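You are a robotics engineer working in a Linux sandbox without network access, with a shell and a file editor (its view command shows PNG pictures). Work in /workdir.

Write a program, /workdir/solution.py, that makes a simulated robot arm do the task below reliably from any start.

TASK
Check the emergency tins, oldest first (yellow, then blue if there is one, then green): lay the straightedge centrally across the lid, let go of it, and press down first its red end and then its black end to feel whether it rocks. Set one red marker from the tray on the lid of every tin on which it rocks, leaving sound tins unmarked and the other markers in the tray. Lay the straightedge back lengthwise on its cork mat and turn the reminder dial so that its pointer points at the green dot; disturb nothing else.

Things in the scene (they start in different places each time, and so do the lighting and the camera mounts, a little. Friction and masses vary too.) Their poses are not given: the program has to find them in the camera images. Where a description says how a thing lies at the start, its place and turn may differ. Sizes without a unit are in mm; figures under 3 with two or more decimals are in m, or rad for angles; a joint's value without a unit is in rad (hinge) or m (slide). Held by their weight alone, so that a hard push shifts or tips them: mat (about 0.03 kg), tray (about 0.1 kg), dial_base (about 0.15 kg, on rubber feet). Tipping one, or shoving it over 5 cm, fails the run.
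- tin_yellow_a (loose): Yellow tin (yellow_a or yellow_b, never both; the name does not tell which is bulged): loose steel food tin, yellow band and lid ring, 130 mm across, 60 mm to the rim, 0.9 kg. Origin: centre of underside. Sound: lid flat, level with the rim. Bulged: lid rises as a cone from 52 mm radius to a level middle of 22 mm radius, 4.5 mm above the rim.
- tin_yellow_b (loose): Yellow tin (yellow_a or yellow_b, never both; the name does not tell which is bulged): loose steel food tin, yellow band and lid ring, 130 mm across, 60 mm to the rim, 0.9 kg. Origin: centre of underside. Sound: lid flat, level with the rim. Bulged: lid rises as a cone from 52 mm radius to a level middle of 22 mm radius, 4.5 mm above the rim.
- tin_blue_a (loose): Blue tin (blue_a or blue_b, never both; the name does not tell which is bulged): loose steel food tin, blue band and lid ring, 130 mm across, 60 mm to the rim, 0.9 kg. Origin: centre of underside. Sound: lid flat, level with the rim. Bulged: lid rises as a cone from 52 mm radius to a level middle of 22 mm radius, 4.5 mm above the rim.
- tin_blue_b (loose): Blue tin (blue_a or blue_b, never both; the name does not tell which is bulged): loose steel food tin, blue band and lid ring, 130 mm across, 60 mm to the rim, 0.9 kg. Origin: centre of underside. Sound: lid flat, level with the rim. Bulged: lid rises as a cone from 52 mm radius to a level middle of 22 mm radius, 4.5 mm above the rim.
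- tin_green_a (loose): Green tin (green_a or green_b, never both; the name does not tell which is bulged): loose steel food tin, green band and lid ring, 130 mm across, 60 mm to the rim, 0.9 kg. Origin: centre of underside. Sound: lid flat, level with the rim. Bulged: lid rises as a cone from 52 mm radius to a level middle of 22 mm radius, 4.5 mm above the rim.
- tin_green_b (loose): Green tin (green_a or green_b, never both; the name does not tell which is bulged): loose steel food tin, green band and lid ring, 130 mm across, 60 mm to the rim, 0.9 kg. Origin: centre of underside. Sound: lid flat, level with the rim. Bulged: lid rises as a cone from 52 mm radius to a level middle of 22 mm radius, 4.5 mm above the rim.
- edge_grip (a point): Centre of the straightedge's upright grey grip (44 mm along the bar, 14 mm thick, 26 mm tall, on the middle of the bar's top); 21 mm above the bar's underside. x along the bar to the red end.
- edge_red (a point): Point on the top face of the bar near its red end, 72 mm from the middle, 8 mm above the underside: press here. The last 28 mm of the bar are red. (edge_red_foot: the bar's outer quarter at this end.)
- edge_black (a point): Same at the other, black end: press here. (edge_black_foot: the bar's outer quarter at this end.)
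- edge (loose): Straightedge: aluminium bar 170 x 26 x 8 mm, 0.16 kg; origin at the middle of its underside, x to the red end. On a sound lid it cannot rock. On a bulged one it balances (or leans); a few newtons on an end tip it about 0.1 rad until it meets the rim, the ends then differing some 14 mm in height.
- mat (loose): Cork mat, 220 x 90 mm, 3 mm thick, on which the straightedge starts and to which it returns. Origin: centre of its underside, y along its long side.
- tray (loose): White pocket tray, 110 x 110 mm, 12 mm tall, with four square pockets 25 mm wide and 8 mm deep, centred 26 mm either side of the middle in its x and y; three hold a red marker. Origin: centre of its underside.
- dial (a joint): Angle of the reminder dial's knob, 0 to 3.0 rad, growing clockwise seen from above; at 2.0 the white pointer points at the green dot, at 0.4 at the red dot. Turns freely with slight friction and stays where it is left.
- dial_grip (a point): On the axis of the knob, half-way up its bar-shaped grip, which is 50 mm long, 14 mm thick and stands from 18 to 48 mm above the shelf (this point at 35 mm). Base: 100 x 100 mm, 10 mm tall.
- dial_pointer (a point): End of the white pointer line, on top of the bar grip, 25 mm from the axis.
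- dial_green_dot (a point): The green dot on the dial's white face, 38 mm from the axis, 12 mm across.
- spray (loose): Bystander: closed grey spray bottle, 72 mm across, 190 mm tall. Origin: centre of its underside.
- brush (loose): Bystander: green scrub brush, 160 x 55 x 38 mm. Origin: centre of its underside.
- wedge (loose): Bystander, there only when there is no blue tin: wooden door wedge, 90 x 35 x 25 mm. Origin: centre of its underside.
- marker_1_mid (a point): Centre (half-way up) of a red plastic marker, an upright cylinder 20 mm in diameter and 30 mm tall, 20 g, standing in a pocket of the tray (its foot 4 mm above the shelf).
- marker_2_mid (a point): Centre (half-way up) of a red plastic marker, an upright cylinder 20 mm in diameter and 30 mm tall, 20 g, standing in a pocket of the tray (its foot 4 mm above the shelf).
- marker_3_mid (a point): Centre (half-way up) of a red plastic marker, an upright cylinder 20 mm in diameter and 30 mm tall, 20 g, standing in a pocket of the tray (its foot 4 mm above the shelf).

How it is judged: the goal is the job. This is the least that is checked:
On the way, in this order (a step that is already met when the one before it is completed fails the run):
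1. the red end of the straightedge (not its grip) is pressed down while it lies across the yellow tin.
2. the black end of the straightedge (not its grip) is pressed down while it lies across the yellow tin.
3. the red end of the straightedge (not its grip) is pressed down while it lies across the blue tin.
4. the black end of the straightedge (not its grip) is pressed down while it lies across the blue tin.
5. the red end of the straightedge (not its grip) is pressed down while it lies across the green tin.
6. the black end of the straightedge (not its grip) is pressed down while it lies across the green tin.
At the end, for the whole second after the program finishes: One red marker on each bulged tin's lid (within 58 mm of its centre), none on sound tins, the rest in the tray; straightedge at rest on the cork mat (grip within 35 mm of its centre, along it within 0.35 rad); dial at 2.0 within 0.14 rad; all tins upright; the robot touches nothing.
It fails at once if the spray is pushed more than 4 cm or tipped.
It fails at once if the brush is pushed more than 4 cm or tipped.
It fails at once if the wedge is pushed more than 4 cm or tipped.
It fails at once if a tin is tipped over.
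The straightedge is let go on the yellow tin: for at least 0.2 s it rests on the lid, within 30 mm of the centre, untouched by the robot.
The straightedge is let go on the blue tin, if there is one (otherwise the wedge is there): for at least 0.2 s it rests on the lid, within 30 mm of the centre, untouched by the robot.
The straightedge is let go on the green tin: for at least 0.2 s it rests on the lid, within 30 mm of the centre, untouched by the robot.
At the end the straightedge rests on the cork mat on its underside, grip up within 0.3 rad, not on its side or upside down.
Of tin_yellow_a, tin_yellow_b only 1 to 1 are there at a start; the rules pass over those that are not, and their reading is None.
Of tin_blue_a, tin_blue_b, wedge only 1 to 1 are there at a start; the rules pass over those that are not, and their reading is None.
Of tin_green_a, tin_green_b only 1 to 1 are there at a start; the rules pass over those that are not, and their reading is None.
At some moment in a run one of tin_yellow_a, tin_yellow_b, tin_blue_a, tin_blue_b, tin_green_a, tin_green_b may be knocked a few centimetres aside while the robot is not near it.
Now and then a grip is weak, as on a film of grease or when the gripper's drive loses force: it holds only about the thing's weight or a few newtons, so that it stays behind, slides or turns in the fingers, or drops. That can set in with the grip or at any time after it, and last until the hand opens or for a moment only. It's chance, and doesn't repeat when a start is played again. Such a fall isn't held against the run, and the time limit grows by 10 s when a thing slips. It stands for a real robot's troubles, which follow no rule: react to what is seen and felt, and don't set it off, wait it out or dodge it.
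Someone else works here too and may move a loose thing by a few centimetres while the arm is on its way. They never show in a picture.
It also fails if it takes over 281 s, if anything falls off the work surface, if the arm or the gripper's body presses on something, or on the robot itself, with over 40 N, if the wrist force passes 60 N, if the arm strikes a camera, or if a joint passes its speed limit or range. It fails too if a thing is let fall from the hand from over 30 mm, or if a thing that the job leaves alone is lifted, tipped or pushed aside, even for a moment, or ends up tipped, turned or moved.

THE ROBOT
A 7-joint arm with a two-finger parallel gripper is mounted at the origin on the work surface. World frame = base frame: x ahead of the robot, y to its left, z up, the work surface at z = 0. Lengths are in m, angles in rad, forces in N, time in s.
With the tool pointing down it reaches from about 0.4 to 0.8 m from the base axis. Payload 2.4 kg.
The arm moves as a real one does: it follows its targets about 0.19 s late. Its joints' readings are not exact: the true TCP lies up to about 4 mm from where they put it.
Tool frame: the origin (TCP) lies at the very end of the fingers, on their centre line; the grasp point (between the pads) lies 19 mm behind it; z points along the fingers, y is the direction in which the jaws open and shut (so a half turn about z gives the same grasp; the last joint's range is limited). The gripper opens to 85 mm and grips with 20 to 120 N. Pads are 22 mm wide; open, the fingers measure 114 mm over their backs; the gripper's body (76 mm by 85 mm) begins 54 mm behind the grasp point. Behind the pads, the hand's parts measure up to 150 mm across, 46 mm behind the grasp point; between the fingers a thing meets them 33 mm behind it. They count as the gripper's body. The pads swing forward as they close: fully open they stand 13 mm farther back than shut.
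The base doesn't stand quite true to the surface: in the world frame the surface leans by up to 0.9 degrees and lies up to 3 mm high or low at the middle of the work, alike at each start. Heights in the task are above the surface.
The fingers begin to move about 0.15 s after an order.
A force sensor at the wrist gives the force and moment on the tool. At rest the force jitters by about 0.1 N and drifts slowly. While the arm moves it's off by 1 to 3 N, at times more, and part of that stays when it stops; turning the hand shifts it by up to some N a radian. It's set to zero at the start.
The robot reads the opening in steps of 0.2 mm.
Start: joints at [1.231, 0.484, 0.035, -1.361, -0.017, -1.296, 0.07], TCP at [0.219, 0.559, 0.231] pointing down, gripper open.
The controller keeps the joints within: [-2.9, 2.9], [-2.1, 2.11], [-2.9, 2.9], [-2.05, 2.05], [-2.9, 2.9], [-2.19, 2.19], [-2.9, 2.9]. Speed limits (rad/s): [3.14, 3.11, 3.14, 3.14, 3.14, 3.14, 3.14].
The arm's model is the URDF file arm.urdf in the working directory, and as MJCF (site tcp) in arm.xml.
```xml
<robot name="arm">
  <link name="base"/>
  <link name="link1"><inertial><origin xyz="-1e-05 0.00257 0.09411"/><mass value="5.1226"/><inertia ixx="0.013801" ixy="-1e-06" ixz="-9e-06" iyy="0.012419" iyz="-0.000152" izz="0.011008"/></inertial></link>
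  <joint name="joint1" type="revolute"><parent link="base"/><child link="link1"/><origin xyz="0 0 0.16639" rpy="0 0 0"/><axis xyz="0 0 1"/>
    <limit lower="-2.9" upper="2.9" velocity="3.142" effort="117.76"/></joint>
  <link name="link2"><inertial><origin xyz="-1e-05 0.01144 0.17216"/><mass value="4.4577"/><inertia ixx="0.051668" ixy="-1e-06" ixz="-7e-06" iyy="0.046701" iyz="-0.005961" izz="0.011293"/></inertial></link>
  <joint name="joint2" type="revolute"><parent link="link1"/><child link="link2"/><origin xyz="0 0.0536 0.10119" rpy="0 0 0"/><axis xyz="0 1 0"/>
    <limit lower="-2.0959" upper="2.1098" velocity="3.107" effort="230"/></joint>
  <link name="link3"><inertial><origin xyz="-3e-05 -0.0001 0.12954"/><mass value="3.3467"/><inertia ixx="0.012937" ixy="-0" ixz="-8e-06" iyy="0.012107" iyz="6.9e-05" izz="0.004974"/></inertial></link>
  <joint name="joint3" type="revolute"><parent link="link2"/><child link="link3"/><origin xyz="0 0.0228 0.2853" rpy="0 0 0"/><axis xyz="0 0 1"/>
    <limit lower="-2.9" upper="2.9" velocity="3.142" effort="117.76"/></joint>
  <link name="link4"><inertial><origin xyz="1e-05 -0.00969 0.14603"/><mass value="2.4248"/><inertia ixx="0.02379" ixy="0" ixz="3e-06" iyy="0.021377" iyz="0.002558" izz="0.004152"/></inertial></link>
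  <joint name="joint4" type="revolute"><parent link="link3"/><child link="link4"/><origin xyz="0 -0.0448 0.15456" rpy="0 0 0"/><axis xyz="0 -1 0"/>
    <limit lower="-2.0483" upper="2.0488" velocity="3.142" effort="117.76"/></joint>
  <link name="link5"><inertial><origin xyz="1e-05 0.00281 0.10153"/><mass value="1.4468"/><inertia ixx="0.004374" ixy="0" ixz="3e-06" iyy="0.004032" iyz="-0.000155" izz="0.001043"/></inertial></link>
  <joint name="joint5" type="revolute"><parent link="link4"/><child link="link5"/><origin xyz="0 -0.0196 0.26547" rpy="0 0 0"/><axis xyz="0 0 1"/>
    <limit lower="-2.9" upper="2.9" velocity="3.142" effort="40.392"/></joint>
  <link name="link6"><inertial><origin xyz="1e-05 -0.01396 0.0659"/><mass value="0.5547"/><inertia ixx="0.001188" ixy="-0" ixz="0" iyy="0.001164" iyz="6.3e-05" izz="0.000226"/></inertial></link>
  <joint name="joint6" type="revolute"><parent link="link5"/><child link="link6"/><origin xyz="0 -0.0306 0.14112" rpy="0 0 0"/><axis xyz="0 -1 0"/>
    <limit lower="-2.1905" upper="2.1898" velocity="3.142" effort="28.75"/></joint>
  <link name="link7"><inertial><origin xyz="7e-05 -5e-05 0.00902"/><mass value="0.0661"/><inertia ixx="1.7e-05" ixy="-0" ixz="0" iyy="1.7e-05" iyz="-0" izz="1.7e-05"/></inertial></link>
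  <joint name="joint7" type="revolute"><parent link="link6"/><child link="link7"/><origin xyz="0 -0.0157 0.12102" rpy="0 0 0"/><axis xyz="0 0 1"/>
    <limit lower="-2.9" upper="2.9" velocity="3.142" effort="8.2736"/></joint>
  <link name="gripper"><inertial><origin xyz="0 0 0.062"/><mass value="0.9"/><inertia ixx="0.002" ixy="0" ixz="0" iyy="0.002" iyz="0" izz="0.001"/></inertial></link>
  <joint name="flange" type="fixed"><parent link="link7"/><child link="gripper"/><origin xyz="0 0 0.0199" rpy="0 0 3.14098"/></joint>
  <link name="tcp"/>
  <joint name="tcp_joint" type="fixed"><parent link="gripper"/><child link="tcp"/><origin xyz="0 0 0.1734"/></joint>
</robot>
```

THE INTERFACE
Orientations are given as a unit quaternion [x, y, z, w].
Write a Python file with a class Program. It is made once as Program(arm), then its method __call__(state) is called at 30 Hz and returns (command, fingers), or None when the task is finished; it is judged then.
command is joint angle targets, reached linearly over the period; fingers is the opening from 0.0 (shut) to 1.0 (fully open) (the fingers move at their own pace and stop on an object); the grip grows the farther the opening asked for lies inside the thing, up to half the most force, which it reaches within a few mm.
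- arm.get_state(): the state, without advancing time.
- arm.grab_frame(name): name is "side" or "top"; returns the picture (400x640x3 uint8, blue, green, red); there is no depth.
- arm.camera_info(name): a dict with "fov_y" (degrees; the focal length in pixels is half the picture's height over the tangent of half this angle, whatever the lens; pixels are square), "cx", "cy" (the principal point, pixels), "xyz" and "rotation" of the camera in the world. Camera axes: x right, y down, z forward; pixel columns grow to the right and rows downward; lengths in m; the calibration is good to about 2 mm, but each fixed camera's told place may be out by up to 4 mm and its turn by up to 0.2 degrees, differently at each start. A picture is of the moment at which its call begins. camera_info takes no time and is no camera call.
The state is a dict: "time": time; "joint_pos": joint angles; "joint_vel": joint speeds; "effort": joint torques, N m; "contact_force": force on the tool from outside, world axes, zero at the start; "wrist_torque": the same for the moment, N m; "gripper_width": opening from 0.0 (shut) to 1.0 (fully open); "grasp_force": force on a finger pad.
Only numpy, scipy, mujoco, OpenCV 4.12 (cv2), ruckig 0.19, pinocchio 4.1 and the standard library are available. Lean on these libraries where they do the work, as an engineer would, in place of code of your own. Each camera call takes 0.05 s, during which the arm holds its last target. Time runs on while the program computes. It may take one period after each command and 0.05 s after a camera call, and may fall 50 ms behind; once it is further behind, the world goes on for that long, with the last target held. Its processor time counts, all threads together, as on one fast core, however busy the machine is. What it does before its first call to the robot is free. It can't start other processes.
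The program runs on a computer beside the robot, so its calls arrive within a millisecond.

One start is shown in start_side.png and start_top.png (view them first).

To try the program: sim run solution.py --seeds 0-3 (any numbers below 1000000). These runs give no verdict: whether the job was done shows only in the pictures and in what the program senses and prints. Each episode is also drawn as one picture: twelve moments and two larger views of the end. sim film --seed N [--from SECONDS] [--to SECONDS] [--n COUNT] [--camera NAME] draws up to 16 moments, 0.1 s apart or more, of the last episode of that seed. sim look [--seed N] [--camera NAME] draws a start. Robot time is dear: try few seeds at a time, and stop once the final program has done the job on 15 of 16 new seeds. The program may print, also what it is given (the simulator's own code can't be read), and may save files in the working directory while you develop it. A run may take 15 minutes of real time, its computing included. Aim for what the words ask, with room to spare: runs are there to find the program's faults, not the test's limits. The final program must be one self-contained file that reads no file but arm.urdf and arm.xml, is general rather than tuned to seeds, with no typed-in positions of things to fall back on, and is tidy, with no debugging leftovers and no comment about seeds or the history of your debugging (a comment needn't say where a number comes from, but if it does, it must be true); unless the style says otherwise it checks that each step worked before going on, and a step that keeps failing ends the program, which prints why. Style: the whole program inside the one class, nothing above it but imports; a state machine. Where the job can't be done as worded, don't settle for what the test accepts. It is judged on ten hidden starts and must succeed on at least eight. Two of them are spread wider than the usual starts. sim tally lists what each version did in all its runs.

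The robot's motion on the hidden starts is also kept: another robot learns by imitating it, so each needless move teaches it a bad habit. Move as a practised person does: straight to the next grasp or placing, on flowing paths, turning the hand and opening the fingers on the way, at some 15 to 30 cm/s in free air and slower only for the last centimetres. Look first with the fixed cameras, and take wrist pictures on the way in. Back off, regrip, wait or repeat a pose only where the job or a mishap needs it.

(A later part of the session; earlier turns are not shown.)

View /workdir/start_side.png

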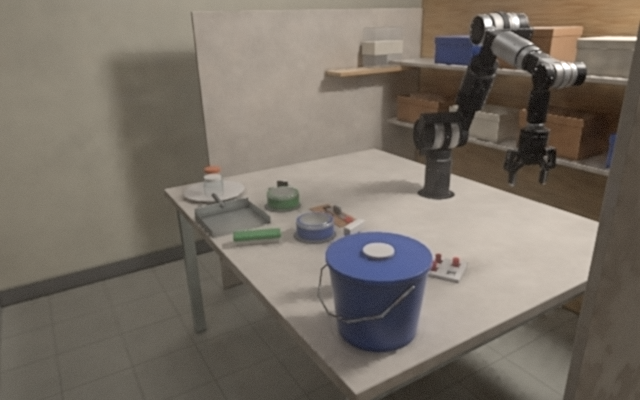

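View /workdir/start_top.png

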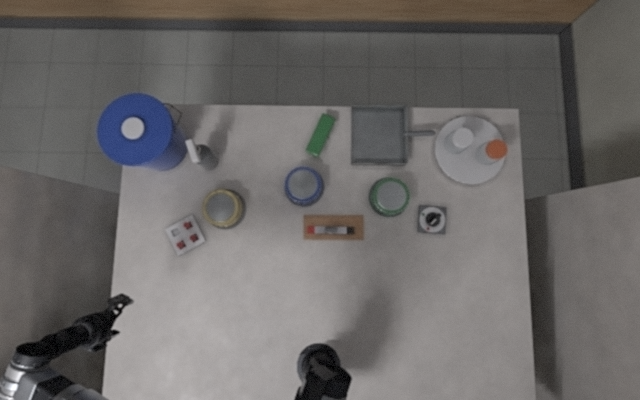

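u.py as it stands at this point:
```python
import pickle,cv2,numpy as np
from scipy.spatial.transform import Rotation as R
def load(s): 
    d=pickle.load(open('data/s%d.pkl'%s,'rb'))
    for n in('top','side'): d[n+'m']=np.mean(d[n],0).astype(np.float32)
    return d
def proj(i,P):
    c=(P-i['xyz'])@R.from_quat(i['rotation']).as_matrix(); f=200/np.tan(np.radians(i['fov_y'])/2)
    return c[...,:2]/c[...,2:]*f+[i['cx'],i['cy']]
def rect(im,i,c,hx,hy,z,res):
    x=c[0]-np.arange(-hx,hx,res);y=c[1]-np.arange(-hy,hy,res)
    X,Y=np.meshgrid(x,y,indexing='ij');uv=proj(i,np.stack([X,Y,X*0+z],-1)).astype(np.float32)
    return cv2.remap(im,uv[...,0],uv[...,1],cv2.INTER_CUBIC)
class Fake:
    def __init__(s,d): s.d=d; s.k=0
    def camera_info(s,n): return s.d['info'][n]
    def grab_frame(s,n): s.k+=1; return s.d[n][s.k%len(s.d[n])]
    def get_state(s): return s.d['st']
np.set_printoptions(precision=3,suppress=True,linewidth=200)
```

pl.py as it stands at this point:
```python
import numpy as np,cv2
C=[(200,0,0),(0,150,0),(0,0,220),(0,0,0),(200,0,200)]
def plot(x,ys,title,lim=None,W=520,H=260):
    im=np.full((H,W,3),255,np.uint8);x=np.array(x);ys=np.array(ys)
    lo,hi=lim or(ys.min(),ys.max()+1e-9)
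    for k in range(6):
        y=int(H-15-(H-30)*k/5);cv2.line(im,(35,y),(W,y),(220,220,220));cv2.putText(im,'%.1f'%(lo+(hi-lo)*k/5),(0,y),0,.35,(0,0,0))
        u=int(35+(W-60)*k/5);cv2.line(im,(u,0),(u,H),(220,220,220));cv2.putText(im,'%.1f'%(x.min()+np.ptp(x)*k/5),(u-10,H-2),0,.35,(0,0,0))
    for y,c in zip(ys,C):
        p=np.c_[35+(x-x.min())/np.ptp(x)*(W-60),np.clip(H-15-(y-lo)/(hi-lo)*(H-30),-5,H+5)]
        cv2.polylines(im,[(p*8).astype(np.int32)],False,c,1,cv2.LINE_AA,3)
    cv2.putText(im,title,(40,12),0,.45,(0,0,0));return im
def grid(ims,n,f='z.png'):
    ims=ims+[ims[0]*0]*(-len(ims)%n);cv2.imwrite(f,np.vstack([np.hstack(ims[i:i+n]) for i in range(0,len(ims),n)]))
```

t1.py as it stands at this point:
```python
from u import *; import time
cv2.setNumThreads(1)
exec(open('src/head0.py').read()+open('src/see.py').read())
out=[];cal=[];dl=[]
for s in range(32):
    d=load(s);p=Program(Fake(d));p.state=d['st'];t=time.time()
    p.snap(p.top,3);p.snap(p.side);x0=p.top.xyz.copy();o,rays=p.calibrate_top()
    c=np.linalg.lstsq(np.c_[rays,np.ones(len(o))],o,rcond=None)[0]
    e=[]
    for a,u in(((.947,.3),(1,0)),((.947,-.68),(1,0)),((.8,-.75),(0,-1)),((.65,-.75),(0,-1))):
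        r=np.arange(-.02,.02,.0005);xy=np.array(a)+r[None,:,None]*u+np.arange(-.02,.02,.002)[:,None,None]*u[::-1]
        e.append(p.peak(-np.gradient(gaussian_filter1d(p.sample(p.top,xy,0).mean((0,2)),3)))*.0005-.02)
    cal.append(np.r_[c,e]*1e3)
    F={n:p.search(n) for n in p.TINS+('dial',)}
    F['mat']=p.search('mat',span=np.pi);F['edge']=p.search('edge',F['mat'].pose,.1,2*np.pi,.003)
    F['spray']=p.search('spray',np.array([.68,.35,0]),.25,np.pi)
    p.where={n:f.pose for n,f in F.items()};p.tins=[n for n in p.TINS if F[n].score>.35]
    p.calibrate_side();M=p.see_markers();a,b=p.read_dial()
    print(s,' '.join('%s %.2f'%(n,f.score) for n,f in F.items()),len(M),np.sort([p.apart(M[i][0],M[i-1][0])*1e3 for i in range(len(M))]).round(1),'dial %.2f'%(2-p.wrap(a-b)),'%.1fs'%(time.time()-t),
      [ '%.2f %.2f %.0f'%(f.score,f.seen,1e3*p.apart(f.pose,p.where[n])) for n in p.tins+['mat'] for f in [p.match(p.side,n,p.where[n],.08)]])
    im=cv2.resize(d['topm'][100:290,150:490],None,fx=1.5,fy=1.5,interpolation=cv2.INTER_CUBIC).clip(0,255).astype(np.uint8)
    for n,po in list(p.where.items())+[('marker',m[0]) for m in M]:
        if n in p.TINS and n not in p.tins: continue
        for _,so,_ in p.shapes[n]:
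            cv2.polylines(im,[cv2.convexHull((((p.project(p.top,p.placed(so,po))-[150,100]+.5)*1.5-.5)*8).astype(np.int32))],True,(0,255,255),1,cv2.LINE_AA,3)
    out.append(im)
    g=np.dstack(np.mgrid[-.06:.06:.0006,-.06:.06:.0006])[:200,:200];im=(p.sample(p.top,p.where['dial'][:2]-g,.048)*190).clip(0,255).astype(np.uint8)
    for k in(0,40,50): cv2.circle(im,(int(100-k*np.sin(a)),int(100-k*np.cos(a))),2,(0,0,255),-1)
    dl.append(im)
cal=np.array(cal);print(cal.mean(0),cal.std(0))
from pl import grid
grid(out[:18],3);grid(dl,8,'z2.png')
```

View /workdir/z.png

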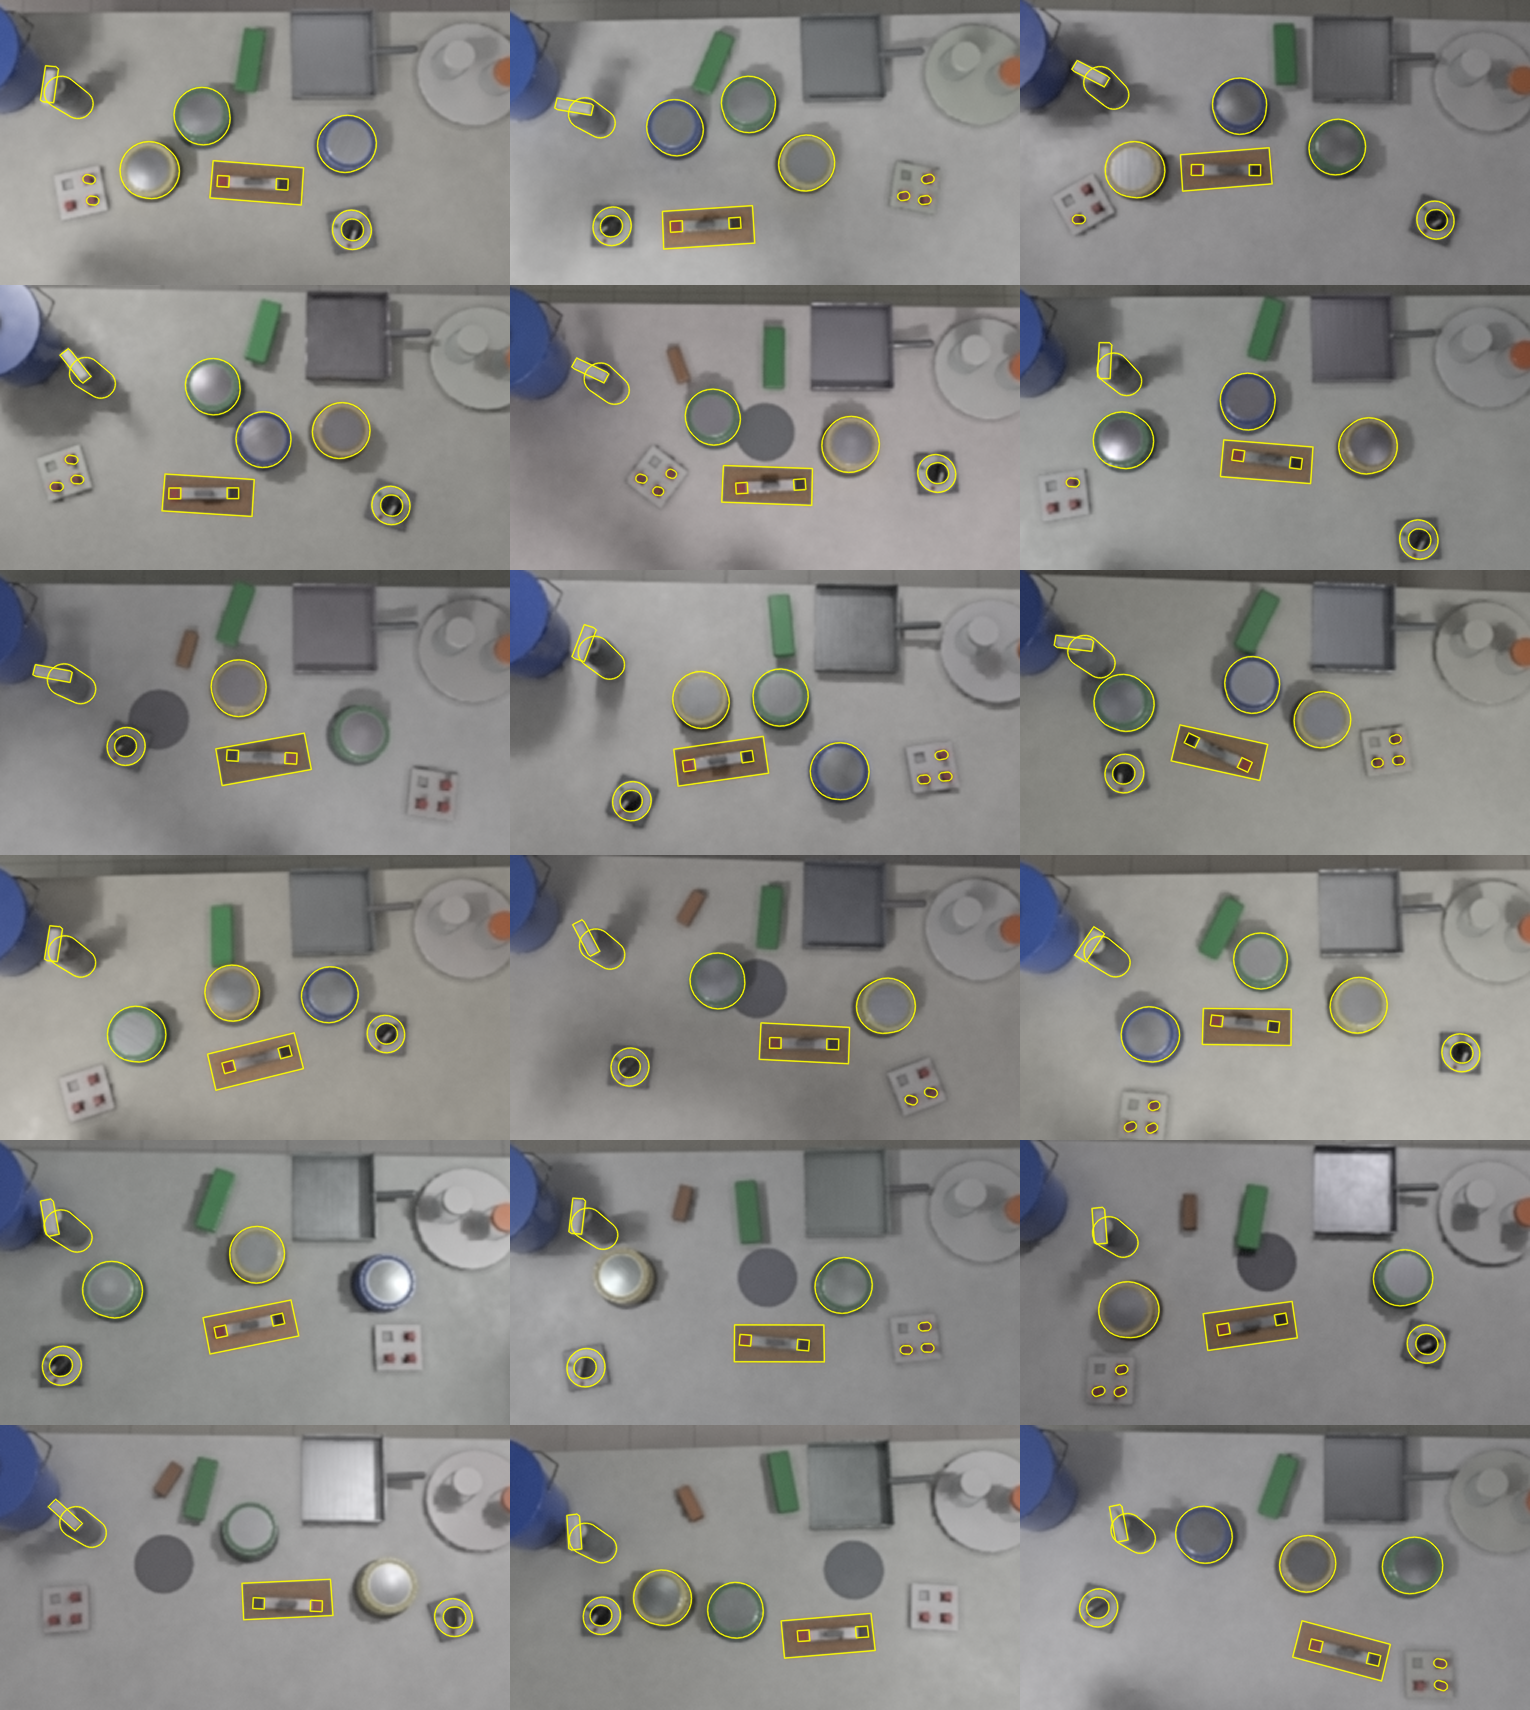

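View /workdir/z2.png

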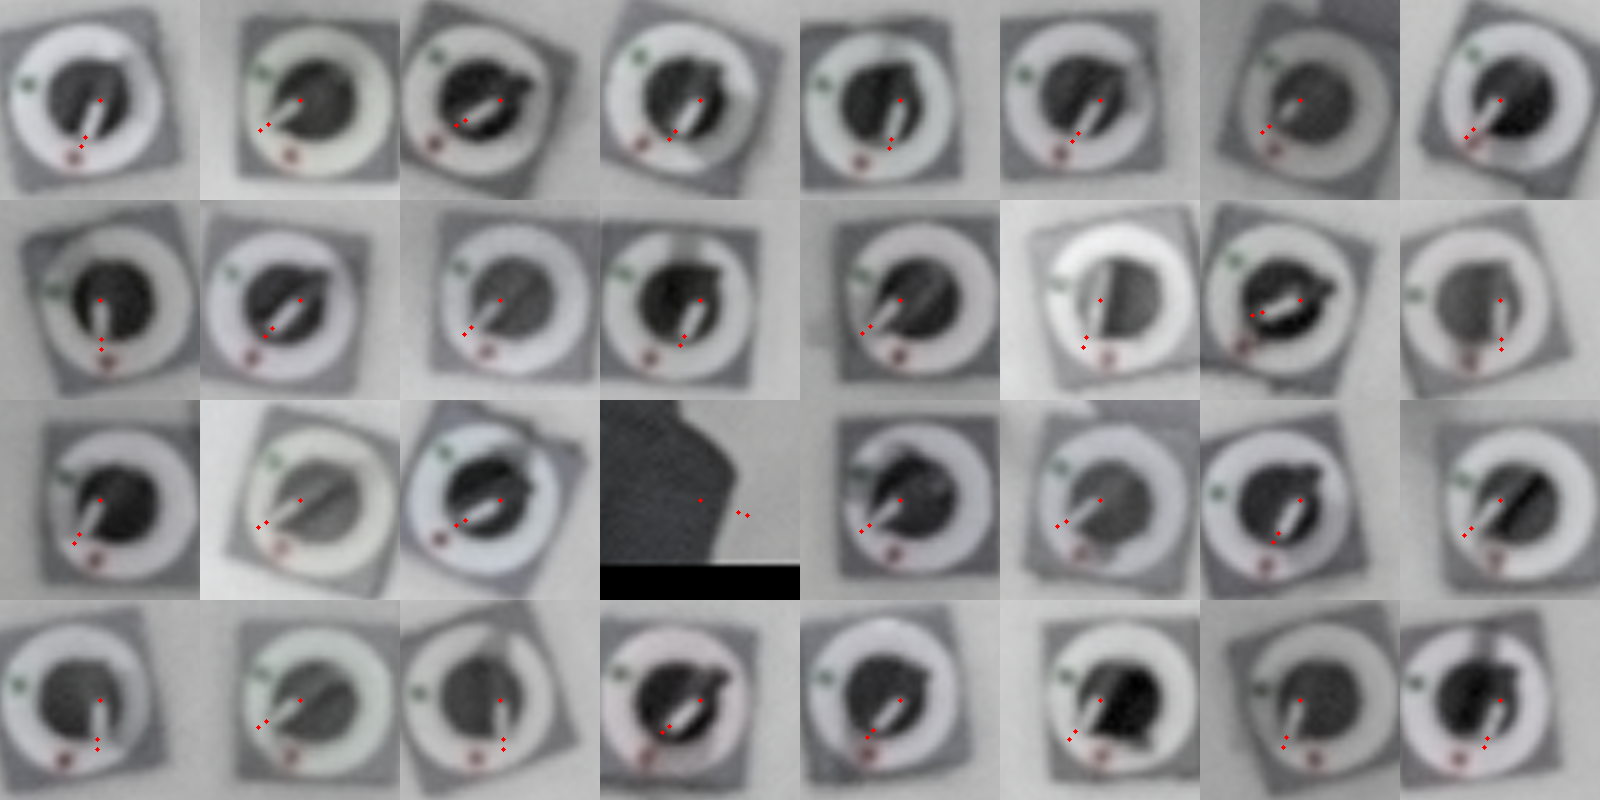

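```bash
cd /workdir; cat > t2.py <<'E'
from u import *; from pl import grid
exec(open('src/head0.py').read()+open('src/see.py').read())
o=[]
for s in (12,15,28,30,25,19):
    d=load(s);p=Program(Fake(d));p.state=d['st'];p.snap(p.top,1)
    im=p.top.image[115:275,150:490];g=im.mean(2,keepdims=True)
    for a in(im*160,128+(im-g)*900): o.append(cv2.resize(a,None,fx=2.2,fy=2.2,interpolation=cv2.INTER_CUBIC).clip(0,255).astype(np.uint8))
grid(o,2)
E
python t2.py
```

View /workdir/z.png

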